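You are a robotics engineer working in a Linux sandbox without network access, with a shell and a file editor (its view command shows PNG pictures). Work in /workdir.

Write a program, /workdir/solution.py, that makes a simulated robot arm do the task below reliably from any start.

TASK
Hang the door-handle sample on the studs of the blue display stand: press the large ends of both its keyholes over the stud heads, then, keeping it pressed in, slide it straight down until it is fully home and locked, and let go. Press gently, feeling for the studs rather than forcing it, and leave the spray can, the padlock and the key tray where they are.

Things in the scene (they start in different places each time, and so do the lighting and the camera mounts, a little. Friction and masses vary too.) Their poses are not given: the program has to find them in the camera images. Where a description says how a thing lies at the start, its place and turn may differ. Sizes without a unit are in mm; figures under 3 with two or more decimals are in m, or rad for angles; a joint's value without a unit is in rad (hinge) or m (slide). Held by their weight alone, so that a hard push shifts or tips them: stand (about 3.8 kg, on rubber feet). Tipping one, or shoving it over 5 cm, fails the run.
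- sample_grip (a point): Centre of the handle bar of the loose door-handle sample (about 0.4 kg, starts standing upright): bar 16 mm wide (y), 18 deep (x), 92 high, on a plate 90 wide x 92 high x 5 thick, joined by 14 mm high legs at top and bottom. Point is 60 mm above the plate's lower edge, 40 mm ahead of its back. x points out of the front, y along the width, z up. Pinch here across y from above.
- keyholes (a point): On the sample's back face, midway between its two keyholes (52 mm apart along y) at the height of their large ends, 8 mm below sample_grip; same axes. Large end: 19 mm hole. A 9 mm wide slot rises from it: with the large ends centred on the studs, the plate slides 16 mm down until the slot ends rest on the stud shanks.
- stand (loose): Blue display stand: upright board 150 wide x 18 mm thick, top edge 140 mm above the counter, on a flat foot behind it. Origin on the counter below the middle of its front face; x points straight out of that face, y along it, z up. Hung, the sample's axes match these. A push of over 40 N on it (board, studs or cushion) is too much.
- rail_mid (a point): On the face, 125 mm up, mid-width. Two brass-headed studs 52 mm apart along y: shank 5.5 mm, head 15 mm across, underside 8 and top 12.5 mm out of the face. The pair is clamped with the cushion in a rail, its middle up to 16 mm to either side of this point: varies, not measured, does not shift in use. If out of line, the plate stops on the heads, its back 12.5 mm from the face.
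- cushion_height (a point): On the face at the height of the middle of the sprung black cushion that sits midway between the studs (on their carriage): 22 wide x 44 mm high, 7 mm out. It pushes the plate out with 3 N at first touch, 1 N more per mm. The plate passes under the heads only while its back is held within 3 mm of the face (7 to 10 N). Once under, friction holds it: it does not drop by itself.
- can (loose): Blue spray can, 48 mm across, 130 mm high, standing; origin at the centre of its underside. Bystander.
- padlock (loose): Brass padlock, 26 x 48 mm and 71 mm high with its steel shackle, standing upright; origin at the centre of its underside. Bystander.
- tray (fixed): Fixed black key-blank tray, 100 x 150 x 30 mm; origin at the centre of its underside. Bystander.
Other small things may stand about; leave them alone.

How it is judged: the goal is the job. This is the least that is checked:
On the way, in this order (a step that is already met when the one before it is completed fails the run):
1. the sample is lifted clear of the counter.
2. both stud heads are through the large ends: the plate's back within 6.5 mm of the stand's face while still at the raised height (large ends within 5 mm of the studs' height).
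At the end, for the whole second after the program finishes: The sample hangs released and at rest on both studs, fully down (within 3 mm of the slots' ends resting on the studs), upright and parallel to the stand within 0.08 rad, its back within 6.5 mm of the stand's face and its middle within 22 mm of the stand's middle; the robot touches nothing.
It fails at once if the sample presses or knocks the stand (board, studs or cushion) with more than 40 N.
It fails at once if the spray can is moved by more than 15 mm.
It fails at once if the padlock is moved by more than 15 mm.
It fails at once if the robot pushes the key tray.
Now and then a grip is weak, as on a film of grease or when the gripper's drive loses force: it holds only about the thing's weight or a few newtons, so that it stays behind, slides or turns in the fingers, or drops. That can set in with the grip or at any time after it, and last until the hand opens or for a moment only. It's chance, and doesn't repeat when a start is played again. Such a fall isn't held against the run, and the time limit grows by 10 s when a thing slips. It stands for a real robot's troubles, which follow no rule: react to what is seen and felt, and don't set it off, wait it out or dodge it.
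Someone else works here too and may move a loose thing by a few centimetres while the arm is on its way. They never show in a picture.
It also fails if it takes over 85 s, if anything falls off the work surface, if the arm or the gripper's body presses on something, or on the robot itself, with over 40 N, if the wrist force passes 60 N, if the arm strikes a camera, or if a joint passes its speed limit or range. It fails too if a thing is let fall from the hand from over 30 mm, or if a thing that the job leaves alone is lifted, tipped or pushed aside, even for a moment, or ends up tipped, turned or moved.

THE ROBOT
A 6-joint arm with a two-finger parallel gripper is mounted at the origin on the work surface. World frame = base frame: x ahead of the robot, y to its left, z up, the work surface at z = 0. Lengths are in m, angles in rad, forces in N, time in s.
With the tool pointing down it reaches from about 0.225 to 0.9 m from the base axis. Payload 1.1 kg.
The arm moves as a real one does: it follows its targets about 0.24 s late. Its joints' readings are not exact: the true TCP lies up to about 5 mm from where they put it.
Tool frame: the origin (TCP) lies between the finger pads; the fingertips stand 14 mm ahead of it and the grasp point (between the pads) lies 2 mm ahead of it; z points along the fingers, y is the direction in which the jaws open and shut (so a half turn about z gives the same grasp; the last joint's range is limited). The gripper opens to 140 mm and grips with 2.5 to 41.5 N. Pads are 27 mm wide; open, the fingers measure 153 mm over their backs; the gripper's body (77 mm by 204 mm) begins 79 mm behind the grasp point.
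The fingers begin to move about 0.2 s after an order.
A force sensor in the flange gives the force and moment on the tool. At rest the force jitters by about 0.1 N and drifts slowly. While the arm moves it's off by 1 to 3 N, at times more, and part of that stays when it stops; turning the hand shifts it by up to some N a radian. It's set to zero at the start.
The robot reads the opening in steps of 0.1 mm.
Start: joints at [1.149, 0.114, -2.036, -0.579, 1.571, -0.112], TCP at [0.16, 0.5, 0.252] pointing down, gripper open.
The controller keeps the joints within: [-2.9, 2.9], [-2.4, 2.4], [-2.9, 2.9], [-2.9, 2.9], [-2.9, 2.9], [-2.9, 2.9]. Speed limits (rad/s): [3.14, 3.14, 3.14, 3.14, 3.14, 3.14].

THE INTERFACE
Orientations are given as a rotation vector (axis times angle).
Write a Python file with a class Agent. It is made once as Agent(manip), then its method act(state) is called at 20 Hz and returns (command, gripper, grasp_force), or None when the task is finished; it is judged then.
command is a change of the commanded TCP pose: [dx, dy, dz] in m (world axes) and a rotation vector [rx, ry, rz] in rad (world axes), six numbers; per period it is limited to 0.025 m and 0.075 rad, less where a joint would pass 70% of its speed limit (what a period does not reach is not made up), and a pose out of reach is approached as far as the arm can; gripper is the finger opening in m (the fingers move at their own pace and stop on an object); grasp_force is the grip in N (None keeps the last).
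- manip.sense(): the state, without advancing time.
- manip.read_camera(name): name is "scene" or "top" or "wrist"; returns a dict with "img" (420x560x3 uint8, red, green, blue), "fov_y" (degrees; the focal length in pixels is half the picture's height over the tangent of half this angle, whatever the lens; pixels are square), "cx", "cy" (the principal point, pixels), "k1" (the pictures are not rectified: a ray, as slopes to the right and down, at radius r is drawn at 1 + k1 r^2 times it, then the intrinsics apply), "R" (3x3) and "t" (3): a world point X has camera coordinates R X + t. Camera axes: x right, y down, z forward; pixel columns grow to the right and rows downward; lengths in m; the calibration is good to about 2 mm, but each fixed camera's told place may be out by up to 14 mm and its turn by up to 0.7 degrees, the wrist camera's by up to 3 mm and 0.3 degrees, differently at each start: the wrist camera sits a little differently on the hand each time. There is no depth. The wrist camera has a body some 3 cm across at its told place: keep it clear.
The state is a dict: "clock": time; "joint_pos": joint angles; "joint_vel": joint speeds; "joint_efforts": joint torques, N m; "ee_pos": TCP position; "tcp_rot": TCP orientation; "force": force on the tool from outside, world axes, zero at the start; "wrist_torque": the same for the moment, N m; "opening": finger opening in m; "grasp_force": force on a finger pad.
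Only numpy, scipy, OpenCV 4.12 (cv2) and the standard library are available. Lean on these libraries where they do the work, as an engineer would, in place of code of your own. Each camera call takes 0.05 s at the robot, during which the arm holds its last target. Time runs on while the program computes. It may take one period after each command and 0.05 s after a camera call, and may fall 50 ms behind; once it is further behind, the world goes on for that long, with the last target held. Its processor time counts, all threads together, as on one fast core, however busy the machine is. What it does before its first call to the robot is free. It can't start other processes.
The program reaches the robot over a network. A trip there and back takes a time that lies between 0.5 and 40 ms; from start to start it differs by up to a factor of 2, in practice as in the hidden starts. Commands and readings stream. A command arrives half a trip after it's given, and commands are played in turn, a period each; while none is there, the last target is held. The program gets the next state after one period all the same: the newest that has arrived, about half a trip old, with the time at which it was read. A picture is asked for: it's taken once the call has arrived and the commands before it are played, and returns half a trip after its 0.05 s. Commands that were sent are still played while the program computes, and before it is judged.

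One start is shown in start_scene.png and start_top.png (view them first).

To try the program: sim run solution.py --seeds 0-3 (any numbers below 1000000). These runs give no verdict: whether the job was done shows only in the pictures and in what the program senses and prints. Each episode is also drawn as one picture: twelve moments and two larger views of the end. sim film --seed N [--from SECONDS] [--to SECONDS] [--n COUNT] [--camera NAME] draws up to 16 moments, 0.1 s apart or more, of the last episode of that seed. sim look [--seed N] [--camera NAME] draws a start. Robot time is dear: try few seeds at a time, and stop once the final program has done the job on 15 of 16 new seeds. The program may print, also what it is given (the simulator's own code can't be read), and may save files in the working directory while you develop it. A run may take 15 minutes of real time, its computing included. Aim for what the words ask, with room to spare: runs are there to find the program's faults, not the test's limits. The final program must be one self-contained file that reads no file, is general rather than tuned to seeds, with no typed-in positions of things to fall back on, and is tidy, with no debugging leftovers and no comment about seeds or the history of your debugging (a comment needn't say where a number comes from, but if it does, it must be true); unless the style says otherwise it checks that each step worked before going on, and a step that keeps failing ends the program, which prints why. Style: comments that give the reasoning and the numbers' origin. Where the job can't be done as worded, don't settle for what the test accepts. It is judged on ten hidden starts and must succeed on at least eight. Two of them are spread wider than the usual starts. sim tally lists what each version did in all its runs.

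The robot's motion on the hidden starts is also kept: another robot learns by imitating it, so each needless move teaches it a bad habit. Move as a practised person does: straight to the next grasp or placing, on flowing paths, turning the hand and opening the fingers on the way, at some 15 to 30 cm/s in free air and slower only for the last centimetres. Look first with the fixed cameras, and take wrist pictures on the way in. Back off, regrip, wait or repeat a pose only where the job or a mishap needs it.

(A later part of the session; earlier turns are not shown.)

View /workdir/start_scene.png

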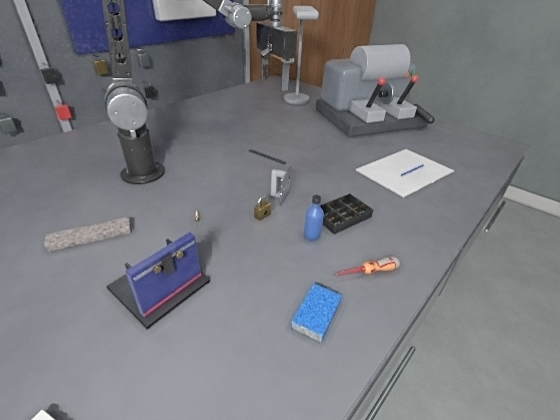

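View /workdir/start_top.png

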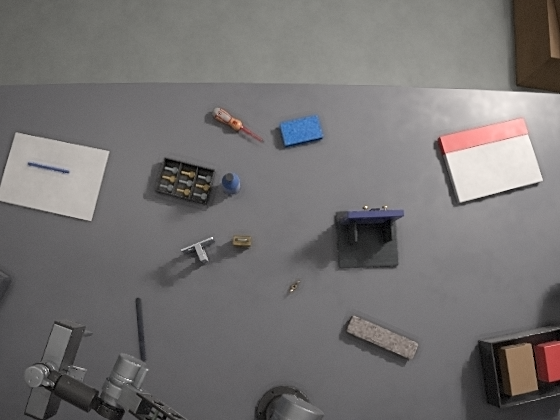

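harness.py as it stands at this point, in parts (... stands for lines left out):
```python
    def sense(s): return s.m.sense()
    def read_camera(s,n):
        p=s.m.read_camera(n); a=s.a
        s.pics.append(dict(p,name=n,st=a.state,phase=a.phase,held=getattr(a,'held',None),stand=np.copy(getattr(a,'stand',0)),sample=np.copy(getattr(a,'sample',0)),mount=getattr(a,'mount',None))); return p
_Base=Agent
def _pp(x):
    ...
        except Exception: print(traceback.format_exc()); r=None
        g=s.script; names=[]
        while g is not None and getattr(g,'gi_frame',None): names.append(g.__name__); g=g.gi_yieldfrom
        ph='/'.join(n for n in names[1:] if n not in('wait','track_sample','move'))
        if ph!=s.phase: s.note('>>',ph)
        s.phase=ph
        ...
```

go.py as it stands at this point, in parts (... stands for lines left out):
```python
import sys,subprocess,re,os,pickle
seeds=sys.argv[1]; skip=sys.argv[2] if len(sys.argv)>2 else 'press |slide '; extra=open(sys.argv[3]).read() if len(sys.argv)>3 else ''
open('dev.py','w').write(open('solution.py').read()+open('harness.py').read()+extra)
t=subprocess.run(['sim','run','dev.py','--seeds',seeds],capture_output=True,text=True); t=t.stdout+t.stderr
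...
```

```bash
cd /workdir; cp solution.py v1.py; cat > solution.py <<'E'
"""Hang the door-handle sample on the studs of the display stand.

The top camera finds the sample and the stand roughly. On the way in, the wrist
camera fits edge models to the sample, to the stand and to the sample as it
sits in the fingers. The last 20 mm and the slide down go by force and travel.
A sample that slips is set down or looked for, stood up if need be, and taken
again.

Lengths are in m unless they go through box() or Shape, which take mm. Sizes
are the task's, except those marked "as drawn": these were measured in wrist
pictures, where some parts are a little smaller than their nominal size.
"""
import itertools
from collections import namedtuple
from functools import cached_property

import cv2
import numpy as np
from scipy.optimize import least_squares
from scipy.spatial.transform import Rotation

cv2.setNumThreads(1)  # all threads count against the processor time
MM = 1e-3


# ------------------------------------------------------------------ geometry

def wrap(angle):
    return (angle + np.pi) % (2 * np.pi) - np.pi


def frame(position=(0, 0, 0), yaw=0.0, pitch=0.0, roll=0.0):
    """A 4x4 pose: turned about z, then about its own y, then its own x."""
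    pose = np.eye(4)
    pose[:3, :3] = Rotation.from_euler("ZYX", [yaw, pitch, roll]).as_matrix()
    pose[:3, 3] = position
    return pose


def nudge(step):
    """The 4x4 pose of a shift and a rotation vector."""
    pose = np.eye(4)
    pose[:3, :3] = cv2.Rodrigues(np.array(step[3:], float))[0]
    pose[:3, 3] = step[:3]
    return pose


inverse = np.linalg.inv


def carry(pose, points):
    return np.asarray(points) @ pose[:3, :3].T + pose[:3, 3]


def yaw_of(pose):
    """Taken from the y axis, so that it holds at any pitch."""
    return np.arctan2(-pose[0, 1], pose[1, 1])


def pitch_of(pose):
    return np.arctan2(-pose[2, 0], pose[2, 2])


def distance(a, b):
    return np.linalg.norm(a[:3, 3] - b[:3, 3])


def box(x, y, z):
    """Lower and upper corner in m, from three spans in mm."""
    return np.sort(np.array([x, y, z], float).T, axis=0) * MM


def corners(solid):
    return np.array(list(itertools.product(*solid.T)))


# ------------------------------------------------------- edge-model fitting

def sample_at(image, pixels, mode=cv2.INTER_LINEAR):
    """Image values at a 2D array of pixel positions; 0 outside the image."""
    return cv2.remap(image, pixels.astype(np.float32), None, mode)


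class View:
    """One picture, its camera model, and which of its pixels are not blocked."""

    def __init__(self, picture):
        self.image = np.asarray(picture["img"])
        self.focal = self.image.shape[0] / 2 / np.tan(np.radians(picture["fov_y"]) / 2)
        self.centre = np.array([picture["cx"], picture["cy"]])
        self.k1 = picture["k1"]
        self.to_camera = np.eye(4)
        self.to_camera[:3, :3], self.to_camera[:3, 3] = picture["R"], picture["t"]
        self.clear = np.ones(self.image.shape[:2], np.uint8)
        self.hand = None  # for a wrist picture, where the hand was

    @cached_property
    def colour(self):
        return cv2.GaussianBlur(self.image.astype(np.float32), (0, 0), 0.8)

    @cached_property
    def grey(self):
        return cv2.cvtColor(self.colour, cv2.COLOR_RGB2GRAY)

    @cached_property
    def paint(self):
        """Blue or red over green: shows the stand's paint, not its glints and shadows."""
        red, green, blue = cv2.split(self.colour)
        return np.maximum(red, blue) - green

    @cached_property
    def hsv(self):
        return cv2.cvtColor(self.image, cv2.COLOR_RGB2HSV)

    @cached_property
    def violet(self):
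        """The board's hue; the can and other blue things are greener."""
        return cv2.inRange(self.hsv, (113, 45, 30), (132, 255, 255))

    @cached_property
    def gradient(self):
        """Coarse brightness slope, in grey levels per pixel."""
        soft = cv2.GaussianBlur(self.grey, (0, 0), 1.2)
        return np.dstack(np.gradient(soft)[::-1])

    @property
    def eye(self):
        return inverse(self.to_camera)[:3, 3]

    def project(self, points, pose=np.eye(4)):
        local = carry(self.to_camera @ pose, points)
        slope = local[..., :2] / np.maximum(local[..., 2:], 5 * MM)
        stretch = 1 + self.k1 * (slope ** 2).sum(-1, keepdims=True)
        # The floor keeps a barrel lens from folding far points back into the picture.
        return slope * np.maximum(stretch, 0.7) * self.focal + self.centre

    def on_level(self, pixels, height):
        """Where the pixels' rays meet the level plane at this height."""
        matrix = np.array([[self.focal, 0, self.centre[0]], [0, self.focal, self.centre[1]], [0, 0, 1]])
        pixels = np.array(pixels, float).reshape(-1, 1, 2)
        slope = cv2.undistortPoints(pixels, matrix, np.array([self.k1, 0, 0, 0]))[:, 0]
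        rays = np.c_[slope, np.ones(len(slope))] @ self.to_camera[:3, :3]
        return self.eye + rays * (height - self.eye[2]) / rays[:, 2:]

    def plan(self, centre, half, step, height):
        """A square grid of places on a level plane, and their pixels."""
        ticks = np.arange(-half, half, step)
        x, y = np.meshgrid(centre[0] + ticks, centre[1] + ticks, indexing="ij")
        places = np.stack([x, y, np.full_like(x, height)], -1)
        return places, self.project(places).astype(np.float32)

    def hide(self, solids, pose, margin):
        """Block the pixels that these boxes cover, plus a margin in pixels."""
        for solid in solids:
            pixels = np.clip(self.project(corners(solid), pose), -5000, 5000)
            hull = cv2.convexHull(pixels.round().astype(np.int32))
            cv2.fillConvexPoly(self.clear, hull, 0)
            cv2.polylines(self.clear, [hull], True, 0, 2 * margin + 1)

    def is_clear(self, pixels):
        return sample_at(self.clear, pixels[None], cv2.INTER_NEAREST)[0] > 0


class Shape:
    """Points along a thing's straight edges, and the boxes that can hide them.

    An edge is (start, end, bright): `bright` points to the side that is
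    normally the brighter one, or is None. `tone` names the View image to use.
    """

    def __init__(self, edges, solids=(), spacing=3.0, tone="colour"):
        points, tangents, bright = [], [], []
        for start, end, side in edges:
            start, end = np.array(start, float), np.array(end, float)
            length = np.linalg.norm(end - start)
            # Corners are blurred, so the points stay 1.5 mm away from them.
            for share in np.linspace(1.5 / length, 1 - 1.5 / length, max(2, round(length / spacing))):
                points.append((start + share * (end - start)) * MM)
                tangents.append((end - start) / length)
                bright.append(side or (0, 0, 0))
        self.points, self.tangents = np.array(points), np.array(tangents)
        self.bright = np.array(bright, float)
        self.crosswise = abs(self.tangents[:, 1]) > 0.9
        self.solids = np.array(solids).reshape(-1, 2, 3)
        self.tone = tone

    def seen_from(self, eye):
        """Slab test of every point's line of sight against every box."""
        ray = (eye - self.points + 1e-9)[:, None]
        low = (self.solids[:, 0] + 0.1 * MM - self.points[:, None]) / ray
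        high = (self.solids[:, 1] - 0.1 * MM - self.points[:, None]) / ray
        enter, leave = np.minimum(low, high).max(2), np.maximum(low, high).min(2)
        return ~((enter < leave) & (leave > 0)).any(1)

    def drawn(self, view, pose):
        """Indices of the visible points, their pixels and their edges' directions."""
        pixels = view.project(self.points, pose)
        along = view.project(self.points + MM * self.tangents, pose) - pixels
        length = np.linalg.norm(along, axis=1)
        keep = self.seen_from(carry(inverse(pose), view.eye)) & view.is_clear(pixels) & (length > 0.2)
        return np.flatnonzero(keep), pixels[keep], along[keep] / length[keep, None]


# Each visible model point should be drawn on the line through its pixel with
# its normal. A point that found no edge has weight 0.
Match = namedtuple("Match", "view points crosswise pixels normals weights")


def match_edges(view, shape, pose, reach):
    """Look across each projected edge, `reach` pixels either way, for the real one."""
    index, pixels, along = shape.drawn(view, pose)
    points, normals = shape.points[index], along[:, ::-1] * [1, -1]
    if not len(index):
        return Match(view, points, shape.crosswise[index], pixels, normals, np.zeros(0))
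    bright = view.project(points + MM * shape.bright[index], pose) - pixels
    sign = np.sign((bright * normals).sum(1).round(6))[:, None]

    offsets = np.arange(-reach - 1, reach + 1.01, 0.5)
    line = pixels[:, None] + offsets[:, None] * normals[:, None]
    image = getattr(view, shape.tone)
    profile = np.atleast_3d(sum(sample_at(image, line + s * along[:, None], cv2.INTER_CUBIC) for s in (-1, 1)) / 2)
    change = profile[:, 2:] - profile[:, :-2]  # grey levels per pixel
    strength = np.sqrt((change ** 2).mean(2))
    inner, offsets = strength[:, 1:-1], offsets[2:-2]
    # The mirror-like plate leaves faint edges, so anything above the noise counts.
    peak = (inner >= strength[:, :-2]) & (inner > strength[:, 2:]) & (inner > 2)
    trust = np.where(sign * change[:, 1:-1].sum(2) < 0, 0.2, 1) * peak
    merit = trust * np.sqrt(inner) * np.exp(-0.7 * (offsets / reach) ** 2)
    rows, best = np.arange(len(points)), merit.argmax(1)
    before, top, after = (strength[rows, best + k] for k in range(3))
    subpixel = np.clip(0.25 * (before - after) / np.minimum(before - 2 * top + after, -1e-6), -0.5, 0.5)
    pixels = pixels + (offsets[best] + subpixel)[:, None] * normals
    return Match(view, points, shape.crosswise[index], pixels, normals, np.minimum(top / 8, 1) * trust[rows, best])


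def misses(match, pose):
    return ((match.view.project(match.points, pose) - match.pixels) * match.normals).sum(1)


def agreement(match, pose):
    """The share of the visible points that lie on an edge.

    The edges along y and the others are counted apart and the worse share is
    taken, since a thing shifted along its long edges still fits those.
    """
    hit = (abs(misses(match, pose)) < 1.2) & (match.weights > 0)
    return min(hit[group].sum() / max(group.sum(), 6) for group in (match.crosswise, ~match.crosswise))


def fit(view, shape, pose, slack, reaches, prior=None, pivot=(0, 0, 0), earlier=()):
    """Pull the shape onto the picture's edges; returns its pose and the last match.

    `slack` says how far it may stray from `prior` along and about its own axes
    through `pivot` (0: not at all). `earlier` are matches from other pictures.
    """
    slack = np.array(slack, float)
    free = slack > 0
    to_pivot, from_pivot = frame(pivot), frame(-np.array(pivot))
    base = (pose if prior is None else prior) @ to_pivot
    offset = inverse(base) @ pose @ to_pivot
    # The unknowns are counted from 1, as the solver sizes its first step by them.
    unknowns = 1 + np.r_[offset[:3, 3], cv2.Rodrigues(offset[:3, :3])[0].ravel()][free] / slack[free]

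    def posed(x):
        step = np.zeros(6)
        step[free] = (x - 1) * slack[free]
        return base @ nudge(step) @ from_pivot

    def residuals(x, matches, scale):
        # Cauchy loss on the picture terms only: the prior stays quadratic.
        trial = posed(x)
        miss = np.concatenate([misses(m, trial) for m in matches]) / scale
        weights = np.concatenate([m.weights for m in matches])
        return np.r_[np.sign(miss) * np.sqrt(np.log1p(miss ** 2)) * weights * scale, x - 1]

    for reach in reaches:
        match = match_edges(view, shape, pose, reach)
        if np.count_nonzero(match.weights) < 8:
            break
        unknowns = least_squares(residuals, unknowns, args=([match, *earlier], reach / 4), method="lm",
                                 max_nfev=40, xtol=1e-3, ftol=3e-3).x
        pose = posed(unknowns)
    return pose, match


def edge_support(view, shape, pose):
    """A quick score that tolerates a few pixels: how many points lie near a like-turned edge."""
    index, pixels, along = shape.drawn(view, pose)
    if len(index) < 20:
        return 0.0
    slope = sample_at(view.gradient, pixels[None])[0]
    across = abs(slope[:, 0] * along[:, 1] - slope[:, 1] * along[:, 0]) - abs((slope * along).sum(1))
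    return np.clip(across / 3, 0, 1).sum() / (len(index) + 20)


# ------------------------------------------------------------------ the hand

TOOL_DOWN = frame(roll=np.pi)


def pad_shape(opening):
    """The pads' tip and rear edges, dark against the counter (as drawn)."""
    edges = []
    for y in (opening / MM / 2, -opening / MM / 2):
        edges += [((-11, y, 11.5), (9, y, 11.5), (0, 0, 1)), ((-12, y, -30), (-12, y, 10), (-1, 0, 0))]
    return Shape(edges, spacing=1.5)


def hand_solids(opening):
    """The body, fingers and finger carriages, as far as they block the wrist camera (as drawn)."""
    half = opening / MM / 2
    solids = [box((-39, 21), (-102, 102), (-130, -90))]
    for s in (1, -1):
        solids += [box((-13.5, 13.5), (s * half, s * (half + 9)), (-79, 12)),
                   box((-17, 17), (s * (half + 2), s * (half + 37)), (-92, -80))]
    return solids


# The faces of the body and of the wrist camera that can come down on something.
HAND_HULL = np.array([(x, y, z) for x in (-39, 0, 39) for y in range(-102, 103, 34) for z in (-77, -115, -150)]
                     + [(x, y, -145) for x in (55, 87) for y in (-32, 0)]) * MM


# ---------------------------------------------------------------- the sample
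# Its frame has the task's axes, with the origin under the middle of its back.

SAMPLE_TOP = 92 * MM
KEYHOLES = np.array([0, 0, 52]) * MM
# 4 mm behind the task's grip point: the pads then take in more of the top leg
# and are nearer the centre of mass, so the weight turns the sample less.
GRIP_POINT = np.array([36, 0, 60]) * MM
PAD_MIDDLE = np.array([36, 0, 74]) * MM  # of the patch the pads touch; the sample turns about it
SAMPLE_SOLIDS = [box((0, 5), (-45, 45), (0, 92)), box((31, 49), (-8, 8), (0, 92)),
                 box((5, 31), (-8, 8), (78, 92)), box((5, 31), (-8, 8), (0, 14))]
SAMPLE_CORNERS = np.vstack([corners(solid) for solid in SAMPLE_SOLIDS[:2]])


def top_shape():
    """The bright T that the plate's and the handle's tops make."""
    edges = [((0, -45, 92), (0, 45, 92), (1, 0, 0))]
    for s in (1, -1):
        inward = (0, -s, 0)
        edges += [((5, s * 9, 92), (5, s * 45, 92), (-1, 0, 0)), ((6, s * 8, 92), (33, s * 8, 92), inward)]
        edges += [((0, s * 45, 92), (5, s * 45, 92), inward)] * 2  # short, but they fix the scale
    return Shape(edges, SAMPLE_SOLIDS)


def front_shape():
    """The plate's front outline, the keyholes (octagons, as drawn) and the bar's lower end."""
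    keyhole = [(4.5, 20.5), (4.5, 9.5), (9.5, 3.9), (9.5, -3.9), (3.9, -9.5)]
    keyhole += [(-y, z) for y, z in keyhole[::-1]]
    edges = [((49, -6, 0), (49, 6, 0), None)]
    for s in (1, -1):
        for chain in ([(s * 9, 0), (s * 45, 0), (s * 45, 92), (s * 9, 92)], [(s * 26 + y, 52 + z) for y, z in keyhole]):
            edges += [((5, *a), (5, *b), None) for a, b in zip(chain, chain[1:])]
    return Shape(edges, SAMPLE_SOLIDS)


SAMPLE_T, SAMPLE_FRONT = top_shape(), front_shape()


def best_apart(score, places, count, floor):
    """The best (place, turn) index pairs of a score table, 4 cm or more apart."""
    for _ in range(count):
        spot, turn = np.unravel_index(score.argmax(), score.shape)
        if score[spot, turn] <= floor:
            return
        yield spot, turn
        score[np.linalg.norm(places - places[spot], axis=1) < 0.04] = floor


def search_upright(view, centre, half, level=0.0):
    """Likely poses of the standing sample within `half` of `centre`, best first."""
    step, rim = 2 * MM, 35  # the rim, in cells, leaves room for the whole T
    places, pixels = view.plan(centre, half + rim * step, step, level + SAMPLE_TOP)
    grey = sample_at(view.grey, pixels)
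    clear = sample_at(view.clear, pixels, cv2.INTER_NEAREST).astype(np.float32)
    # The T's crossing is brighter than its surroundings, or is hidden.
    likely = (cv2.morphologyEx(grey, cv2.MORPH_TOPHAT, np.ones((25, 25), np.uint8)) > 10) & (clear > 0)
    likely = cv2.morphologyEx(likely.astype(np.uint8), cv2.MORPH_CLOSE, np.ones((5, 5), np.uint8))
    spots = np.flatnonzero(np.pad(likely[rim:-rim, rim:-rim], rim))
    if not len(spots):
        return []
    shown, clear = (grey * clear).ravel(), clear.ravel()
    yaws = np.arange(72) * np.pi / 36

    def mean_at(ahead, aside, yaws=yaws):
        """Mean brightness at these offsets (mm) for every spot and yaw; NaN if all are hidden."""
        ahead, aside = np.broadcast_arrays(np.array(ahead) * MM / step, np.array(aside) * MM / step)
        c, s = np.cos(yaws)[:, None], np.sin(yaws)[:, None]
        shifts = (np.rint(c * ahead - s * aside) * grey.shape[1] + np.rint(s * ahead + c * aside)).astype(int)
        cells = [spots[:, None] + shift for shift in shifts.T]
        with np.errstate(invalid="ignore"):
            return sum(shown[cell] for cell in cells) / sum(clear[cell] for cell in cells)

    # A cheap test for the plate's thin bright line thins the spots out first.
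    halves = [mean_at(0, [s * 20, s * 36], yaws[:36]) - mean_at([8, -8], s * 28, yaws[:36]) for s in (1, -1)]
    spots = spots[np.argsort(-np.nan_to_num(np.minimum(*halves)).max(1))[:400]]
    contrasts = []
    for s in (1, -1):
        wing = s * np.array([20, 27, 34, 40])
        middle = mean_at(0, wing)
        contrasts += [middle - mean_at(8, wing), middle - mean_at(-8, wing), middle - mean_at(0, [s * 52, s * 56])]
    stem = np.array([10, 18, 26, 34, 41])
    middle = mean_at(stem, 0)
    # One flank of the handle may be in view and as bright as its top.
    contrasts += [middle - np.fmin(mean_at(stem, 15), mean_at(stem, -15)),
                  middle - mean_at(-stem, 0), middle - mean_at([60, 64], 0)]
    # Scored by the weakest contrasts, so that every arm of the T must be there.
    score = np.nan_to_num(np.sort(contrasts, 0)[:4].mean(0)) * (np.isnan(contrasts).sum(0) < 3)
    places = places.reshape(-1, 3)[spots]
    return [frame((*places[spot, :2], level), yaws[turn]) @ frame((-2.5 * MM, 0, 0))
            for spot, turn in best_apart(score, places, 3, 10)]


def fit_upright(view, pose):
    """The standing sample's pose near this one, or None."""
    on_counter = frame((*pose[:2, 3], 0), yaw_of(pose))
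    pose, match = fit(view, SAMPLE_T, pose, [0.01, 0.01, MM, 0, 0, 0.1], (5, 3, 2), on_counter)
    return pose if agreement(match, pose) > 0.7 and len(match.points) > 35 else None


def find_lying(view, centre, half):
    """The pose of the sample lying on its back within `half` of `centre`, or None."""
    step = 2 * MM
    places, pixels = view.plan(centre, half, step, 5 * MM)
    grey = sample_at(view.grey, pixels)
    clear = cv2.erode(sample_at(view.clear, pixels, cv2.INTER_NEAREST), np.ones((3, 3), np.uint8))
    slope = [cv2.GaussianBlur(g * clear, (0, 0), 0.7) for g in np.gradient(grey)]
    # The plate is nearly square, so a quarter turn of a square outline covers it.
    yaws, sides = np.arange(18) * np.pi / 36, []
    for yaw in yaws:
        found = []
        for turn in (yaw, yaw + np.pi / 2):
            normal, along = np.array([np.cos(turn), np.sin(turn)]), np.array([-np.sin(turn), np.cos(turn)])
            edge = abs(slope[0] * normal[0] + slope[1] * normal[1]) - abs(slope[0] * along[0] + slope[1] * along[1])
            for s in (1, -1):
                kernel = np.zeros((71, 71), np.float32)
                ends = [np.rint(35 + (s * 45.5 * normal + e * 42 * along)[::-1] * MM / step).astype(int) for e in (1, -1)]
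                cv2.line(kernel, *ends, 1)
                found.append(cv2.filter2D(np.clip(edge / 4, 0, 1).astype(np.float32), -1, kernel / kernel.sum()))
        sides.append(np.sort(found, 0)[:3].mean(0).ravel())
    places, fits = places.reshape(-1, 3), []
    for spot, turn in best_apart(np.array(sides).T, places, 4, 0.15):
        for quarter in range(4):
            middle = frame((*places[spot, :2], 0), yaws[turn] + quarter * np.pi / 2, -np.pi / 2)
            pose, match = fit(view, SAMPLE_FRONT, middle @ frame((0, 0, -SAMPLE_TOP / 2)),
                              [MM, 0.01, 0.01, 0.1, 0, 0], (5, 3, 2), pivot=(0, 0, SAMPLE_TOP / 2))
            # Only the keyholes tell its top from its other sides.
            keyhole = (abs(abs(match.points[:, 1]) - 26 * MM) < 10 * MM) & (abs(match.points[:, 2] - 56 * MM) < 20 * MM)
            hit = (abs(misses(match, pose)) < 1) & (match.weights > 0)
            fits.append((agreement(match, pose) + hit[keyhole].sum() / max(keyhole.sum(), 12), pose))
    score, pose = max(fits, key=lambda f: f[0], default=(0, None))
    return pose if score > 1.1 else None


def fit_held(view, held, gripped):
    """The sample's pose in the hand near `held`, or None; `gripped` is where it was taken.

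    The pads keep it in their plane, where it turns far more easily than it slides.
    """
    pose, match = fit(view, SAMPLE_FRONT, view.hand @ held, [0.5 * MM, MM, MM, 0, 0.1, 0.02], (4, 3, 2),
                      view.hand @ gripped, PAD_MIDDLE)
    return inverse(view.hand) @ pose if agreement(match, pose) > 0.65 else None


def search_held(view, gripped, pitches, drops):
    """Look for a sample that has turned by one of `pitches` and slid down by one of `drops`."""
    turned = [gripped @ frame(PAD_MIDDLE, pitch=pitch) @ frame(-PAD_MIDDLE) for pitch in pitches]
    guesses = [nudge((0, 0, drop, 0, 0, 0)) @ pose for drop in drops for pose in turned]
    guesses.sort(key=lambda guess: -edge_support(view, SAMPLE_FRONT, view.hand @ guess))
    fits = (fit_held(view, guess, guess) for guess in guesses[:3])
    return next((held for held in fits if held is not None), None)


# ----------------------------------------------------------------- the stand

STUD_HEIGHT = 125 * MM
HEAD_TOPS = 12.5 * MM
HEADS = np.array([[10.25, 26, 125], [10.25, -26, 125]]) * MM
SLOT = 16 * MM
BOARD_HALF = 73.9  # mm, as drawn


def board_shape():
    """The painted outline: sides, top rear edge and the red strip's lower edge (as drawn)."""
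    front, back, top = -0.8, -16.8, 137.6
    edges = [((back, -55, top), (back, 55, top), (1, 0, 0)), ((3.8, -60, 20.4), (3.8, 60, 20.4), (0, 0, 1))]
    for s in (1, -1):
        y, inward = s * BOARD_HALF, (0, -s, 0)
        edges += [((front, y, 45), (front, y, top - 10), inward), ((front, y, top), (back, y, top), inward)]
    return Shape(edges, [box((back, front), (-BOARD_HALF, BOARD_HALF), (0, top))], 5, "paint")


BOARD = board_shape()


def find_stand(view):
    """The stand's rough pose from above, or None."""
    count, labels, stats, _ = cv2.connectedComponentsWithStats(
        cv2.morphologyEx(view.violet, cv2.MORPH_OPEN, np.ones((3, 3), np.uint8)))
    areas = stats[1:, cv2.CC_STAT_AREA]
    if count < 2 or areas.max() < 100:
        return None
    outline = view.on_level(np.argwhere(labels == 1 + areas.argmax())[:, ::-1], 0.13)
    middle, size, angle = cv2.minAreaRect(outline[:, :2].astype(np.float32))
    yaw = np.radians(angle) + (np.pi / 2 if size[0] > size[1] else 0)
    # The black foot lies behind the board.
    foot = np.array([(x, y, 10) for x in range(-95, -45, 5) for y in range(-50, 51, 10)]) * MM
    pose = min((frame((*middle, 0), yaw + turn) for turn in (0, np.pi)),
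               key=lambda p: np.percentile(sample_at(view.grey, view.project(foot, p)[None]), 75))
    return pose @ frame((min(size) / 2, 0, 0))


def brass_spots(view):
    """Centres of the brass blobs that are wholly in view and have the board about them."""
    red, green, blue = cv2.split(view.image.astype(np.int16))
    mask = ((red - blue > 15) & (green - blue > 8)).astype(np.uint8)
    spots = []
    for outline in cv2.findContours(mask, cv2.RETR_EXTERNAL, cv2.CHAIN_APPROX_NONE)[0]:
        hull = cv2.convexHull(outline)  # takes in the white glints
        moments = cv2.moments(hull)
        x, y, w, h = cv2.boundingRect(hull)
        if not 25 < moments["m00"] < 700 or min(x, y) < 2 or x + w > mask.shape[1] - 2:
            continue
        around = view.violet[max(y - h, 0):y + 2 * h, max(x - w, 0):x + 2 * w]
        if view.is_clear(hull[:, 0]).all() and around.mean() > 25:
            spots.append((moments["m10"] / moments["m00"], moments["m01"] / moments["m00"]))
    return np.array(spots).reshape(-1, 2)


class Stand:
    """The board's pose and the studs' place on its rail, from a run of wrist pictures.

    The held sample hides the studs on the last stretch but not the board's
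    outline, so the studs are measured against the board while both show.
    """

    def __init__(self, pose):
        self.pose, self.rail = pose, 0.0
        self.matches, self.sightings = [], []

    @property
    def known(self):
        return bool(self.matches)

    def forget(self):
        self.matches, self.sightings = [], []

    def studs(self, level):
        """The upright frame on the face midway between the studs, for a counter at `level`."""
        middle = carry(self.pose, (0, self.rail, STUD_HEIGHT))
        return frame((*middle[:2], level + STUD_HEIGHT), yaw_of(self.pose))

    def guess_from_studs(self, view, spots):
        if len(spots) < 2:
            return None
        guesses = []
        for left, right in itertools.permutations(view.on_level(spots, STUD_HEIGHT), 2):
            span = left - right
            pose = frame((left + right) / 2, np.arctan2(-span[0], span[1])) @ frame(-HEADS.mean(0))
            miss = abs(np.linalg.norm(span) - 52 * MM)
            if miss < 5 * MM and abs(wrap(yaw_of(pose) - yaw_of(self.pose))) < 0.7 and distance(pose, self.pose) < 0.12:
                guesses.append((miss, pose))
        if not guesses:
            return None
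        # Slide the board along the rail until the paint ends at its sides.
        sides = np.array([[(0, s * (BOARD_HALF + e), z) for s in (1, -1) for z in range(45, 130, 8)] for e in (-2, 2)]) * MM

        def contrast(pose):
            pixels = view.project(sides, pose)
            inside, outside = sample_at(view.paint, pixels)
            return ((inside - outside) * view.is_clear(pixels[0]) * view.is_clear(pixels[1])).sum()

        pair = min(guesses, key=lambda g: g[0])[1]
        return max((pair @ frame((0, y * MM, 0)) for y in range(-20, 21, 2)), key=contrast)

    def refit(self, view, pose):
        """Fit the board to this picture and the last few; False if it is not there."""
        # The joint readings tilt the pictures by a few mrad, hence the small slack for tilt.
        pose, match = fit(view, BOARD, pose, [0.01, 0.01, 1.5 * MM, 0.002, 0.002, 0.1], (4, 2),
                          frame((*pose[:2, 3], 0), yaw_of(pose)), (0, 0, STUD_HEIGHT), self.matches[-5:])
        hit = (abs(misses(match, pose)) < 1.5) & (match.weights > 0)
        # Either group of edges may be hidden; one that shows must fit.
        if any(group.sum() >= 8 and hit[group].mean() < 0.5 for group in (match.crosswise, ~match.crosswise)):
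            return False
        self.pose = pose
        self.matches.append(match)
        return True

    def update(self, view):
        spots = brass_spots(view)
        if self.known and not self.refit(view, self.pose):
            self.forget()  # it has been moved
        if not self.known:
            guess = self.guess_from_studs(view, spots)
            if guess is None or not self.refit(view, guess):
                return
        if len(spots):
            self.sightings.append((view, spots))
        offsets = []
        for seen_in, seen in self.sightings:
            for x, y, _ in carry(inverse(self.pose), seen_in.on_level(seen, self.pose[2, 3] + STUD_HEIGHT)):
                if abs(x - HEADS[0, 0]) < 4 * MM and 6 * MM < abs(y) < 46 * MM:
                    offsets.append(y - np.sign(y) * HEADS[0, 1])  # the rail is too short for a stud to cross the middle
        if len(offsets) < 2:
            self.forget()
        else:
            self.rail = np.median(offsets)


class Counter:
    """How much room there is at each place on the counter, from a top picture."""
    CENTRE, HALF, STEP = np.array([0.5, 0.0]), 0.6, 5 * MM

    def __init__(self, view, sample):
        self.places, pixels = view.plan(self.CENTRE, self.HALF, self.STEP, 0.04)
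        # Things have sharp outlines or colour; the counter and its shadows have neither.
        busy = (np.linalg.norm(view.gradient, axis=2) > 4.5) | (view.hsv[..., 1] > 60)
        busy = sample_at(cv2.dilate(busy.astype(np.uint8), None), pixels, cv2.INTER_NEAREST) > 0
        busy &= np.linalg.norm(self.places[..., :2] - carry(sample, (0.015, 0, 0))[:2], axis=2) > 0.065
        # The two tall things, the can and the stand, are both blue.
        blue = cv2.morphologyEx(cv2.inRange(view.hsv, (100, 70, 30), (132, 255, 255)), cv2.MORPH_OPEN, None)
        tall = sample_at(blue, view.plan(self.CENTRE, self.HALF, self.STEP, 0.09)[1], cv2.INTER_NEAREST) > 0
        self.room, self.headroom = (cv2.distanceTransform((~mask).astype(np.uint8), cv2.DIST_L2, 5) * self.STEP
                                    for mask in (busy, tall))

    def hand_clearance(self, hand):
        """The gap from the tall things (130 and 140 mm) to the parts of the hand that are that low."""
        hull = carry(hand, HAND_HULL)
        cells = np.rint((hull[hull[:, 2] < 0.148, :2] - self.CENTRE + self.HALF) / self.STEP).astype(int)
        return self.headroom[tuple(np.clip(cells, 0, len(self.room) - 1).T)].min(initial=1.0)

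    def free_place(self, near, room, headroom):
        """The place nearest `near`, in easy reach, with this much room (or as much as there is)."""
        xy = self.places[..., :2]
        radius = np.linalg.norm(xy, axis=2)
        lack = np.maximum(room - self.room, 0) + np.maximum(headroom - self.headroom, 0)
        cost = np.linalg.norm(xy - near[:2], axis=2) + 20 * lack
        cost[(radius < 0.38) | (radius > 0.7) | (xy[..., 0] < 0.25)] = np.inf
        return xy[np.unravel_index(cost.argmin(), cost.shape)]


# -------------------------------------------------------------------- motion
# A hand pose is (x, y, z, heading, pitch); the jaws always open along a level
# line. The heading is not wrapped: the last joint is at base angle - heading.

PERIOD = 0.05
CRUISE = 0.28       # m/s
ACCEL = 0.8         # m/s^2
TURN_RATE = 1.3     # rad/s; a command may turn by 1.5
WRIST_LIMIT = 2.86  # the last joint ends at 2.9
ARM_OFFSET = 0.058  # the TCP lies this far beside the arm's plane (from the joint readings)

# A route's stop is left for the next one once it is within `blend`.
Stop = namedtuple("Stop", "pose speed blend", defaults=(CRUISE, 0.0))


def base_angle(position):
    return np.arctan2(position[1], position[0]) - np.arcsin(ARM_OFFSET / np.hypot(*position[:2]))


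def hand_frame(pose):
    return frame(pose[:3], pose[3], pose[4]) @ TOOL_DOWN


def hand_pose(hand):
    """The pose for a 4x4 hand frame, its heading held within the last joint's range."""
    level, base = hand @ TOOL_DOWN, base_angle(hand[:3, 3])
    heading = base + np.clip(wrap(yaw_of(level) - base), -WRIST_LIMIT, WRIST_LIMIT)
    return np.r_[hand[:3, 3], heading, pitch_of(level)]


def at_height(pose, height):
    return np.r_[pose[:2], height, pose[3:]]


class Glider:
    """Runs the commanded pose along a route, which may change at any time, with rounded corners."""
    SCALE = np.array([1, 1, 1, CRUISE / TURN_RATE, CRUISE / TURN_RATE])  # turns count as lengths

    def __init__(self, pose):
        self.pose = np.array(pose, float)
        self.sent = self.pose.copy()
        self.velocity = np.zeros(5)
        self.route = []

    def length(self, gap):
        gap = gap * self.SCALE
        return max(np.linalg.norm(gap[:3]), np.linalg.norm(gap[3:]))

    def advance(self, time):
        route, brake = self.route, 0.75 * ACCEL
        pace = self.length(self.velocity)
        while len(route) > 1 and self.length(route[0].pose - self.pose) <= max(route[0].blend, pace * time, 1e-4):
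            route.pop(0)
        wanted = np.zeros(5)
        if route:
            # The speed from which it can still slow down for every later leg.
            speed = 0.0
            for stop, after in zip(route[-2::-1], route[:0:-1]):
                speed = min(after.speed, np.sqrt(speed ** 2 + 2 * brake * self.length(after.pose - stop.pose)))
            gap = route[0].pose - self.pose
            left = self.length(gap)
            if left > 1e-4:
                speed = np.sqrt(speed ** 2 + 2 * brake * left + (brake * time / 2) ** 2) - brake * time / 2
                wanted = gap / left * min(route[0].speed, speed, left / time)
            elif pace < ACCEL * time:
                route.pop(0)
        change = wanted - self.velocity
        self.velocity += change * min(1, ACCEL * time / max(self.length(change), 1e-9))
        self.pose += self.velocity * time

    def command(self, elapsed):
        """The next command. Time lost to a picture is made up, so the pace stays even."""
        for _ in range(2):
            self.advance(np.clip(elapsed, PERIOD, 2.2 * PERIOD) / 2)
        gap = self.pose - self.sent
        # What the controller clips is lost, so stay inside its limits and send the rest later.
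        last_joint = abs(gap[3] - base_angle(self.pose) + base_angle(self.sent))
        excess = max(1, np.linalg.norm(gap[:3]) / 0.021, np.linalg.norm(gap[3:]) / 0.072, last_joint / 0.1)
        before, self.sent = self.sent, self.sent + gap / excess
        turn = hand_frame(self.sent)[:3, :3] @ hand_frame(before)[:3, :3].T
        return np.r_[self.sent[:3] - before[:3], Rotation.from_matrix(turn).as_rotvec()]


# ------------------------------------------------------------------- the job

GRIP_FORCE = 41.5  # the most there is: the pads hold the push and the weight's moment by friction alone
READY = 44 * MM    # 14 mm either side of the bar, and narrow enough to pass close neighbours
WIDE = 140 * MM
HOVER = 0.19       # the fingertips pass over the can and the stand
CARRY = 0.225      # so does the held sample, which hangs 62 mm below the TCP
STANDOFF = 23 * MM


class Failed(Exception):
    """The job cannot go on."""


class Mishap(Exception):
    """A step went wrong in a way that a new grip can mend."""


class Agent:
    """The job is a generator that yields once per period; act() moves the arm for it."""

    def __init__(self, manip):
        self.manip = manip
        self.script = self.run()
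        self.opening = READY
        self.last_command = self.last_picture = 0.0
        self.held = self.gripped = None  # the sample in the hand's frame: now, and when it was taken

    def act(self, state):
        self.state = state
        try:
            next(self.script)
        except StopIteration:
            return None
        except Failed as reason:
            print("Stopping:", reason)
            return None
        elapsed, self.last_command = self.clock - self.last_command, self.clock
        return self.arm.command(elapsed), self.opening, GRIP_FORCE

    def note(self, *a):
        pass

    def run(self):
        self.survey()
        for _ in range(5):
            try:
                if self.sample[2, 3] < 0.03:
                    yield from self.pick()
                    yield from self.bring()
                else:
                    yield from self.take_from_studs()
                yield from self.hang()
                yield from self.release()
                return
            except Mishap as mishap:
                print(f"{self.clock:.1f} s: {mishap}")
            yield from self.recover()
        raise Failed("five grips in a row went wrong")

    # ---- helpers

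    @property
    def clock(self):
        return self.state["clock"]

    @property
    def hand(self):
        return nudge(np.r_[self.state["ee_pos"], self.state["tcp_rot"]])

    @property
    def holding(self):
        return self.opening == 0 and self.state["opening"] > 12 * MM

    def check_grip(self):
        if not self.holding:
            raise Mishap("the sample has left the fingers")

    def wait(self, seconds):
        for _ in range(round(seconds / PERIOD)):
            yield

    def move(self, *stops):
        self.arm.route = list(stops)
        while self.arm.route:
            yield

    def wrist_view(self):
        view = View(self.manip.read_camera("wrist"))
        view.hand = inverse(view.to_camera) @ self.told_mount
        view.to_camera = self.mount @ inverse(view.hand)
        view.hide(hand_solids(self.state["opening"]), view.hand, 2)
        self.last_picture = self.clock
        return view

    def in_sight(self, points, pose):
        """Whether the points are in the wrist picture and above the gripper's body in it."""
        local = carry(self.mount @ inverse(self.hand) @ pose, points)
        right, down = (local[:, :2] / np.maximum(local[:, 2:], MM)).T
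        return bool(((abs(right) < 0.83) & (down > -0.6) & (down < 0.36)).all())

    def close(self):
        """Shut the fingers on the bar."""
        for _ in range(3):
            self.opening = 0.0
            yield from self.wait(0.3)
            deadline = self.clock + 0.6
            while self.state["grasp_force"] < GRIP_FORCE / 2 and self.clock < deadline:
                yield
            self.note("closed", self.state["opening"], self.state["grasp_force"])
            if not 14 * MM < self.state["opening"] < 24 * MM:
                raise Mishap("the fingers missed the bar")
            # A square grip reads 15.8 mm. A bar that the last joint could not
            # line up with may jam askew; a second bite turns it the rest.
            if self.state["opening"] < 16.6 * MM and self.state["grasp_force"] >= GRIP_FORCE / 2:
                return
            self.opening = 26 * MM
            yield from self.wait(0.3)
        raise Mishap("the grip will not come square and firm")

    def note_grip(self):
        """The jaws centre and square the bar; the rest of its place follows from where it stood."""
        bar = carry(inverse(self.hand) @ self.sample, GRIP_POINT)
        self.held = self.gripped = frame((bar[0], 0, bar[2])) @ TOOL_DOWN @ frame(-GRIP_POINT)

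    # ---- finding and taking the sample

    def survey(self):
        joints = self.state["joint_pos"]
        self.arm = Glider([*self.state["ee_pos"], joints[0] - joints[5], 0])
        top, wrist = View(self.manip.read_camera("top")), View(self.manip.read_camera("wrist"))

        # The wrist camera may sit 3 mm from its told place; the pads in its picture show where.
        self.told_mount = wrist.to_camera @ self.hand
        pads, match = fit(wrist, pad_shape(self.state["opening"]), self.hand, [4 * MM] * 3 + [0] * 3, (10, 5, 3, 2))
        seen = np.mean((abs(misses(match, pads)) < 1) & (match.weights > 0)) > 0.6
        self.mount = wrist.to_camera @ pads if seen else self.told_mount
        self.note("mount", inverse(self.hand) @ pads, seen)

        stand = find_stand(top)
        if stand is None:
            raise Failed("the top camera does not show the stand")
        self.stand = Stand(stand)
        # The arm's own shiny parts can look like the sample.
        reach = np.hypot(*self.state["ee_pos"][:2]) / MM
        top.hide([box((-100, reach + 60), (-60, 130), (0, 600))], frame(yaw=joints[0]), 0)
        top.hide([box((-60, 60), (-110, 110), (-300, 14))], self.hand, 0)
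        self.guesses = search_upright(top, (0.5, 0.1), 0.45)
        if not self.guesses:
            raise Failed("the top camera does not show the sample")
        self.sample = self.guesses.pop(0)
        self.counter = Counter(top, self.sample)
        self.note("top", self.sample, stand)

    def grasp_pose(self):
        hand = self.sample @ frame(GRIP_POINT + [0, 0, 2 * MM]) @ TOOL_DOWN  # the grasp point is 2 mm past the TCP
        # The body then clears the can by 9 mm, but not the stand: near that, grip higher.
        board = carry(inverse(hand) @ self.stand.pose, [(0, y, 0.14) for y in np.linspace(-0.075, 0.075, 7)])
        if (abs(board[:, :2]) < [0.039 + 0.045, 0.102 + 0.045]).all(1).any():
            hand[2, 3] += 9 * MM
        return hand_pose(hand)

    def track_sample(self, tracking):
        """Update the standing sample's pose from a wrist picture; False if it does not show."""
        view = self.wrist_view()
        pose = fit_upright(view, self.sample) if tracking else None
        if pose is None:
            yield
            # The top camera can be 3 cm out, and someone may have moved the sample as far again.
            for guess in search_upright(view, self.sample[:2, 3], 0.09):
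                yield
                pose = fit_upright(view, guess)
                if pose is not None:
                    break
        self.note("sample", pose, self.state["ee_pos"] / MM)
        if pose is not None:
            self.sample = pose
        return pose is not None

    def pick(self):
        """Come over the sample, correcting by wrist pictures, go down and grip."""
        arm, outline = self.arm, np.array([[0, 45, 92], [0, -45, 92], [49, 0, 92]]) * MM
        self.opening = READY
        tracking = confirmed = descending = False
        blind = 0
        deadline = self.clock + 15
        while True:
            grasp = self.grasp_pose()
            hover = at_height(grasp, HOVER)
            descending = tracking and (descending or arm.length(hover - arm.pose) < 0.04)
            # The fingers go below the sample's top only once it has been seen from right above.
            if descending:
                arm.route = [Stop(grasp if confirmed else at_height(grasp, 0.125), 0.18)]
            else:
                arm.route = [Stop(hover, blend=0.04), Stop(at_height(grasp, 0.125), 0.18)] if tracking else [Stop(hover)]
            position = self.state["ee_pos"]
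            if confirmed and position[2] < grasp[2] + 0.012:
                break  # the fingers start late enough for the arm to arrive
            above = arm.length(hover - arm.pose) < 0.04 or descending
            near = above and np.linalg.norm(position[:2] - grasp[:2]) < 0.04
            due = self.clock - self.last_picture > (0.22 if near else 0.45)
            if due and position[2] > 0.115 and self.in_sight(outline, self.sample):
                before = self.sample
                tracking = yield from self.track_sample(tracking)
                if not tracking or distance(before, self.sample) > 8 * MM:
                    confirmed = False
                    descending = descending and tracking and position[2] > 0.15
                else:
                    confirmed = confirmed or near
                blind = blind + 1 if near and not tracking else 0
            if blind > 4 and self.guesses:
                self.sample, blind = self.guesses.pop(0), 0
            elif blind > 4 or self.clock > deadline:
                raise Mishap("the sample is not where it was seen")
            yield
        self.guesses = []
        yield from self.close()
        self.note_grip()
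        self.level = self.sample[2, 3]

    # ---- taking it to the stand

    @property
    def studs(self):
        # The sample and the stand share the counter, and that fixes the height
        # between them better than the camera does.
        return self.stand.studs(self.level)

    def hang_pose(self, offset):
        """The hand pose that holds the sample upright, its keyholes at this offset from the studs' feet."""
        return hand_pose(self.studs @ frame(offset - KEYHOLES) @ inverse(self.held))

    def keyhole_offset(self):
        return carry(inverse(self.studs) @ self.hand @ self.held, KEYHOLES)

    def track_held(self, view):
        """Follow the sample in the fingers; False if it does not show where it should."""
        held = fit_held(view, self.held, self.gripped)
        if held is None:
            held = search_held(view, self.gripped, np.arange(-0.16, 0.03, 0.02), [0])
        self.note("held", None if held is None else inverse(self.gripped @ frame(PAD_MIDDLE)) @ held @ frame(PAD_MIDDLE))
        if held is None:
            return False
        self.held = held
        # Its weight may turn it a few degrees at lift-off, which the hand's pitch makes up for.
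        slip = inverse(self.gripped) @ held
        if abs(pitch_of(slip)) > 0.2 or np.linalg.norm(carry(slip, PAD_MIDDLE) - PAD_MIDDLE) > 4 * MM:
            raise Mishap("the sample has slipped in the fingers")
        return True

    def bring(self):
        """Lift, fly along the stand's face with the studs in view, and come down in front of them."""
        arm, stand = self.arm, self.stand
        lift = at_height(arm.pose, CARRY)
        side = np.sign(self.keyhole_offset()[1])
        stand.forget()
        self.last_picture = self.clock
        leg = unseen = blind = 0
        deadline = self.clock + 20
        while True:
            self.check_grip()
            # The fingers hide the studs from less than about 8 cm to the side.
            lookout = self.hang_pose((0.03, side * (0.115 + 0.03 * (blind // 3)), 0.09))
            stops = [Stop(lift, blend=0.04), Stop(lookout, blend=0.04),
                     Stop(self.hang_pose((0.03, 0, 0.085)), 0.22, 0.03), Stop(self.hang_pose((STANDOFF, 0, 0)), 0.2)]
            if not stand.known:
                if leg > 1:
                    leg, lift = 0, at_height(arm.pose, CARRY)
                    stops[0] = Stop(lift, blend=0.02)
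                del stops[2:]
            arm.route = stops[leg:]
            yield
            leg = len(stops) - max(len(arm.route), 1)
            offset = self.keyhole_offset()
            arrived = leg == 3 and not arm.route and abs(offset[2]) < 5 * MM
            near = leg > 1 or (leg == 1 and self.in_sight(carry(self.studs, HEADS - [0, 0, STUD_HEIGHT]), np.eye(4))
                               and arm.length(lookout - arm.pose) < 0.13)
            waiting = leg == 1 and not stand.known and arm.length(lookout - arm.pose) < 0.01
            if arrived or self.clock - self.last_picture > (0.24 if leg > 0 and leg < 3 and near else 0.45):
                view = self.wrist_view()
                seen = self.track_held(view)
                unseen = 0 if seen else unseen + 1
                if near or waiting:
                    yield
                    view.hide(SAMPLE_SOLIDS, view.hand @ self.held, 2)
                    stand.update(view)
                    blind += waiting and not stand.known
                    self.note("stand", stand.known, stand.pose, stand.rail / MM, self.keyhole_offset() / MM)
                if arrived and seen and stand.known:
                    return
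            if unseen > 2:
                raise Mishap("the sample has shifted out of place in the fingers")
            if blind > 8 or self.clock > deadline:
                yield from self.set_down()
                raise Failed("the wrist camera cannot find the studs")

    # ---- hanging it

    def steer(self, step):
        """Shift the commanded pose by a step in the studs' frame."""
        self.aim += step
        self.arm.pose[:3] += self.studs[:3, :3] @ step

    def load(self):
        """The force on the hand since it was last free, in the studs' frame: x pushes back, z holds up."""
        return (self.state["force"] - self.unloaded) @ self.studs[:3, :3]

    def hang(self):
        self.arm.route = []
        self.aim = carry(inverse(self.studs) @ hand_frame(self.arm.pose) @ self.held, KEYHOLES)
        self.unloaded = self.state["force"]
        for push in (8.0, 9.5, 11.0):
            entry = yield from self.press(push)
            if (yield from self.slide(entry, push + 1.5)):
                return
            # Caught on the heads' rims: rise to the large ends again and press harder.
            while self.keyhole_offset()[2] < entry[2] - MM and self.aim[2] < entry[2] + 3 * MM:
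                self.steer(np.array([0, 0, 0.015 * PERIOD]))
                yield
        raise Mishap("the plate will not slide down the slots")

    def press(self, push):
        """Feed the plate over the heads until the cushion pushes back with `push`; returns where.

        The arm gives by about 3 N per mm, so the command may lead the plate by
        only a few mm: that caps the force however late a touch is felt.
        """
        readings, depths, searched = [], [], False
        while True:
            self.check_grip()
            offset, step = self.keyhole_offset(), np.zeros(3)
            depth = offset[0]
            depths.append(depth)
            if depth > HEAD_TOPS + 4 * MM:
                readings.append(self.state["force"])
                self.unloaded = np.mean(readings[-6:], 0)
            force = self.load()[0]
            # 8 N is the cushion 2 mm from the face, and the lag adds 2 N. The
            # stand can start to slide at 11 N, so the depth has a limit too.
            if (depth < 5 * MM and force > push) or depth < -2.5 * MM:
                if force < 4:
                    raise Mishap("the plate meets no cushion")
                return offset
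            if len(depths) > 8 and depths[-6] - depth < 0.3 * MM and force > 3:
                if searched and depth > 5 * MM or depth > HEAD_TOPS + 5 * MM:
                    raise Mishap("the plate stops short of the stand's face")
                if depth < 5 * MM:
                    return offset
                yield from self.feel_for_holes()
                depths, searched = [], True
                continue
            if depth > HEAD_TOPS + MM and len(depths) > 2:
                step[1:] = -0.12 * offset[1:]  # the arm settles up to 1 mm off its command
            if self.aim[0] > HEAD_TOPS + 2 * MM:
                speed, lead = 0.03, 10 * MM
            else:
                speed, lead = 0.016, (4.5 * MM if depth > 9 * MM else 7 * MM)
            step[0] = np.clip(depth - lead - self.aim[0], -speed * PERIOD, 0)
            self.steer(step)
            self.note("press", offset / MM, self.aim / MM, self.load())
            yield

    def feel_for_holes(self):
        """The plate rests on the heads: spiral outwards under a light push until it drops in."""
        self.note("spiral")
        while self.load()[0] > 5 and self.aim[0] < self.keyhole_offset()[0] - 2 * MM:
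            self.steer(np.array([0.4 * MM, 0, 0]))
            yield
        start, trim = self.keyhole_offset(), np.array([0.7 * MM, 0])
        centre, angle = self.aim[1:].copy(), 0.0
        # The holes are 2 mm wider all round than the heads, so turns 2.5 mm apart cannot miss.
        while (radius := 1.5 * MM + 2.5 * MM * angle / (2 * np.pi)) < 8 * MM:
            self.check_grip()
            offset = self.keyhole_offset()
            self.note("feel", offset / MM, self.aim / MM, self.load())
            if offset[0] < min(start[0], HEAD_TOPS) - 2 * MM:
                self.steer(np.r_[0, centre + offset[1:] - start[1:] - self.aim[1:]])
                return
            angle += 0.012 * PERIOD / radius
            goal = centre + radius * np.array([np.sin(angle), np.cos(angle)])
            self.steer(np.r_[np.clip((self.load()[0] - 4) * 0.04 * MM, -0.2 * MM, 0.2 * MM),
                             np.clip(goal - self.aim[1:], -0.8 * MM, 0.8 * MM)])
            yield
        raise Mishap("the keyholes do not find the studs")

    def slide(self, entry, push):
        """Slide down, keeping up the push, until the slots' ends are felt; False if it sticks before."""
        heights = []
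        while True:
            self.check_grip()
            offset, load = self.keyhole_offset(), self.load()
            travel = entry[2] - offset[2]
            heights.append(offset[2])
            # Sliding takes 5 to 8 N off the hand; the slots' ends take more and stop it.
            stalled = len(heights) > 10 and heights[-4] - heights[-1] < 0.6 * MM
            if travel > SLOT - 2.5 * MM and (load[2] > 13 or (stalled and load[2] > 10)):
                self.note("home", offset / MM, travel / MM, load)
                return True
            if travel > SLOT + 8 * MM:
                raise Mishap("the fingers slide down the bar")
            if stalled and load[2] > 16 or len(heights) > 120:
                return False
            # The plate trails the command by about 10 mm, so it meets the ends at the low speed.
            speed = 0.03 if entry[2] - self.aim[2] < SLOT + 3 * MM else 0.012
            step = np.array([np.clip((load[0] - push) * 0.03 * MM, -0.15 * MM, 0.3 * MM),
                             0.1 * (entry[1] - offset[1]),
                             -speed * PERIOD * np.clip((20 - load[2]) / 8, 0, 1)])
            if offset[0] < entry[0] - 3 * MM:
                step[0] = max(step[0], 0)  # any deeper would be the stand giving way
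            self.steer(step)
            self.note("slide", offset / MM, self.aim / MM, load)
            yield

    def hung_pose(self, view):
        """The sample's pose if the picture shows it on the studs, at any height; else None."""
        hidden = view.clear.copy()
        expected = self.studs @ frame((3 * MM, 0, -SLOT) - KEYHOLES)  # the cushion holds it against the heads
        view.hide(SAMPLE_SOLIDS, expected, 4)
        self.stand.matches = []
        self.stand.refit(view, self.stand.pose)  # the push may have shifted it a little
        view.clear = hidden
        home = self.studs @ frame((3 * MM, 0, -SLOT) - KEYHOLES)
        guesses = [home @ frame((out, 0, up)) for out, up in [(0, 0), (0, 5 * MM), (0, 10 * MM), (4 * MM, 13 * MM)]]
        fits = [fit(view, SAMPLE_T, guess, [0.1 * MM, 2 * MM, 5 * MM, 0, 0, 0.02], (4, 3, 2)) for guess in guesses[:1]]
        if agreement(fits[0][1], fits[0][0]) < 0.6:
            fits += [fit(view, SAMPLE_T, guess, [0.1 * MM, 2 * MM, 5 * MM, 0, 0, 0.02], (4, 3, 2)) for guess in guesses[1:]]
        pose, match = max(fits, key=lambda f: agreement(f[1], f[0]))
        self.note("hung", inverse(home) @ pose, agreement(match, pose))
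        return pose if agreement(match, pose) > 0.6 else None

    def let_go(self):
        """Open, taking the arm's spring out at the same time so that it does not jump."""
        self.opening = READY
        self.arm.route = [Stop(np.r_[self.state["ee_pos"], self.arm.pose[3:]], 0.06)]
        yield from self.wait(0.25)

    def release(self):
        yield from self.let_go()
        yield from self.move(Stop(at_height(self.arm.pose, 0.215), 0.22))
        pose = self.hung_pose(self.wrist_view())
        if pose is None or carry(inverse(self.studs) @ pose, KEYHOLES)[2] > -SLOT + 6 * MM:
            raise Mishap("the sample does not hang fully home")

    # ---- after a mishap

    def take_from_studs(self):
        """Grip the sample where it hangs, short of home."""
        grasp = hand_pose(self.sample @ frame(GRIP_POINT + [0, 0, 2 * MM]) @ TOOL_DOWN)
        self.opening = READY
        yield from self.move(Stop(at_height(grasp, 0.215), blend=0.01), Stop(grasp, 0.15))
        yield from self.close()
        self.note_grip()

    def lower(self, pose):
        """Come down at `pose` until the counter takes the sample's weight, and let go."""
        lowest = carry(hand_frame(pose) @ self.held, SAMPLE_CORNERS)[:, 2].min()
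        touch = at_height(pose, pose[2] - lowest)
        yield from self.move(Stop(at_height(touch, max(self.arm.pose[2], touch[2] + 0.02)), blend=0.01),
                             Stop(at_height(touch, touch[2] + 0.012), 0.2))
        yield from self.wait(0.2)
        hanging = self.state["force"][2]
        self.arm.route = [Stop(at_height(touch, max(touch[2] - 0.06, 0.035)), 0.025)]
        while self.arm.route and self.holding and self.state["force"][2] - hanging < 6:
            yield
        yield from self.let_go()

    def set_down(self):
        """Put a sample that is still in the fingers on a free part of the counter."""
        yield from self.wait(0.3)
        view = self.wrist_view()
        held = search_held(view, self.gripped, np.arange(-1.3, 0.2, 0.04), np.arange(0, 0.04, 0.005))
        self.note("set_down", None if held is None else inverse(self.gripped @ frame(PAD_MIDDLE)) @ held @ frame(PAD_MIDDLE))
        if not self.holding:
            return
        # If it cannot be made out, allow for its hanging as low as it can.
        self.held = nudge((0, 0, 0.04, 0, 0, 0)) @ self.gripped if held is None else held
        position = self.arm.pose[:3]
        if np.linalg.norm(position[:2] - carry(self.sample, GRIP_POINT)[:2]) < 0.02:
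            place = carry(self.sample, GRIP_POINT)[:2]
        else:
            place = self.counter.free_place(position, 0.09, 0.15)
            yield from self.move(Stop(at_height(self.arm.pose, CARRY + 0.03), blend=0.02))
        tilt = pitch_of(TOOL_DOWN @ self.held)
        heading = self.arm.pose[3] + base_angle(place) - base_angle(position)
        yield from self.lower(np.r_[place, position[2], heading, -tilt if abs(tilt) < 0.7 else 0])

    def locate(self):
        """Look down from above where the sample was last held: it stands, lies or hangs there."""
        place, heading = self.state["ee_pos"][:2], self.arm.pose[3]
        yield from self.move(Stop(at_height(self.arm.pose, max(self.arm.pose[2], HOVER)), blend=0.03))
        self.opening = WIDE
        for shift in [(0, 0), (-0.08, 0), (0, 0.12), (0, -0.12)]:
            lookout = np.r_[place + frame(yaw=heading)[:2, :2] @ shift, 0.25, heading, 0]
            yield from self.move(Stop(lookout))
            yield from self.wait(0.3)
            view = self.wrist_view()
            pose = None
            if self.stand.known and distance(view.hand, self.studs) < 0.2:
                pose = self.hung_pose(view)
            if pose is None:
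                fits = (fit_upright(view, guess) for guess in search_upright(view, lookout[:2], 0.2))
                pose = next((pose for pose in fits if pose is not None), None)
            if pose is None:
                pose = find_lying(view, lookout[:2], 0.25)
            self.note("locate", pose)
            if pose is not None:
                return pose
        raise Failed("the sample is lost, or has come to rest in a way that the hand cannot right")

    def stand_up(self, lying):
        """Take the sample off its back with a leaning hand, and put it down upright."""
        def grip(lean):
            hand = lying @ frame((40 * MM, 0, 54 * MM), pitch=lean) @ TOOL_DOWN
            if abs(wrap(yaw_of(hand @ TOOL_DOWN) - base_angle(hand[:3, 3]))) > np.pi / 2:
                hand = hand @ frame(yaw=np.pi)  # the same grip, with the last joint near its middle
            return hand

        # Leaning by 45 degrees shares the quarter turn evenly between taking and setting down.
        leans = np.radians([45, 60, 32])
        hand = max(map(grip, leans), key=lambda h: min(self.counter.hand_clearance(h), 0.03))
        cramped = self.counter.hand_clearance(hand) < 0.02
        if cramped:
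            hand = grip(np.pi / 2)  # take it straight from above, and lay it in the open first
        grasp, back = hand_pose(hand), hand_pose(hand @ frame((0, 0, -0.06)))
        self.opening = READY
        yield from self.move(Stop(at_height(back, HOVER), blend=0.02), Stop(back, 0.2, 0.015), Stop(grasp, 0.1))
        yield from self.wait(0.1)
        yield from self.close()
        self.held = self.gripped = inverse(self.hand) @ lying

        place = self.counter.free_place(grasp, 0.08, 0.22)
        heading = base_angle(place)
        flipped = abs(wrap(yaw_of(hand @ TOOL_DOWN) - yaw_of(lying))) > np.pi / 2
        if flipped:
            heading += 0.7 * np.sign(grasp[3] - heading)  # keeps the next grip inside the last joint's range
        goal = frame(yaw=heading + np.pi * flipped, pitch=-np.pi / 2 if cramped else 0) @ inverse(self.held)
        goal[:3, 3] = *place, CARRY
        goal = hand_pose(goal)
        self.arm.route = [Stop(at_height(grasp, CARRY), blend=0.03), Stop(goal)]
        while self.arm.length(goal - self.arm.pose) > 0.02:
            self.check_grip()
            yield
        yield from self.lower(goal)
        yield from self.back_out()

    def back_out(self):
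        yield from self.move(Stop(hand_pose(hand_frame(self.arm.pose) @ frame((0, 0, -0.07))), 0.2))

    def recover(self):
        """Get back to an empty hand and a sample that stands on the counter or hangs on the studs."""
        self.arm.route = []
        for _ in range(4):
            try:
                if self.holding and self.held is not None:
                    offset = self.keyhole_offset()
                    at_studs = self.stand.known and np.linalg.norm(offset) < 0.04
                    if at_studs and offset[0] < 5 * MM and offset[2] < -4 * MM:
                        yield from self.let_go()  # under the heads it cannot fall
                    else:
                        if at_studs:
                            yield from self.move(Stop(self.hang_pose((0.035, *offset[1:])), 0.06))
                        yield from self.set_down()
                        yield from self.back_out()
                self.opening = READY
                pose = yield from self.locate()
                if abs(pitch_of(pose)) < 1:
                    self.sample = pose
                    return
                yield from self.stand_up(pose)
            except Mishap as mishap:
                print(f"{self.clock:.1f} s: {mishap}")
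                self.arm.route = []
        raise Failed("the sample cannot be stood up again")
E
sed -i "s/stand=np.copy(getattr(a,'stand',0))/stand=a.stand.pose.copy() if hasattr(a,'stand') else None/; s/if n not in('wait','track_sample','move')/if n not in('wait','track_sample','move','close')/" harness.py
sed -i "s/'press |slide '/'press \\\\[|slide \\\\[|feel \\\\['/" go.py; python3 go.py 2; python3 go.py 6; python3 go.py 8
```

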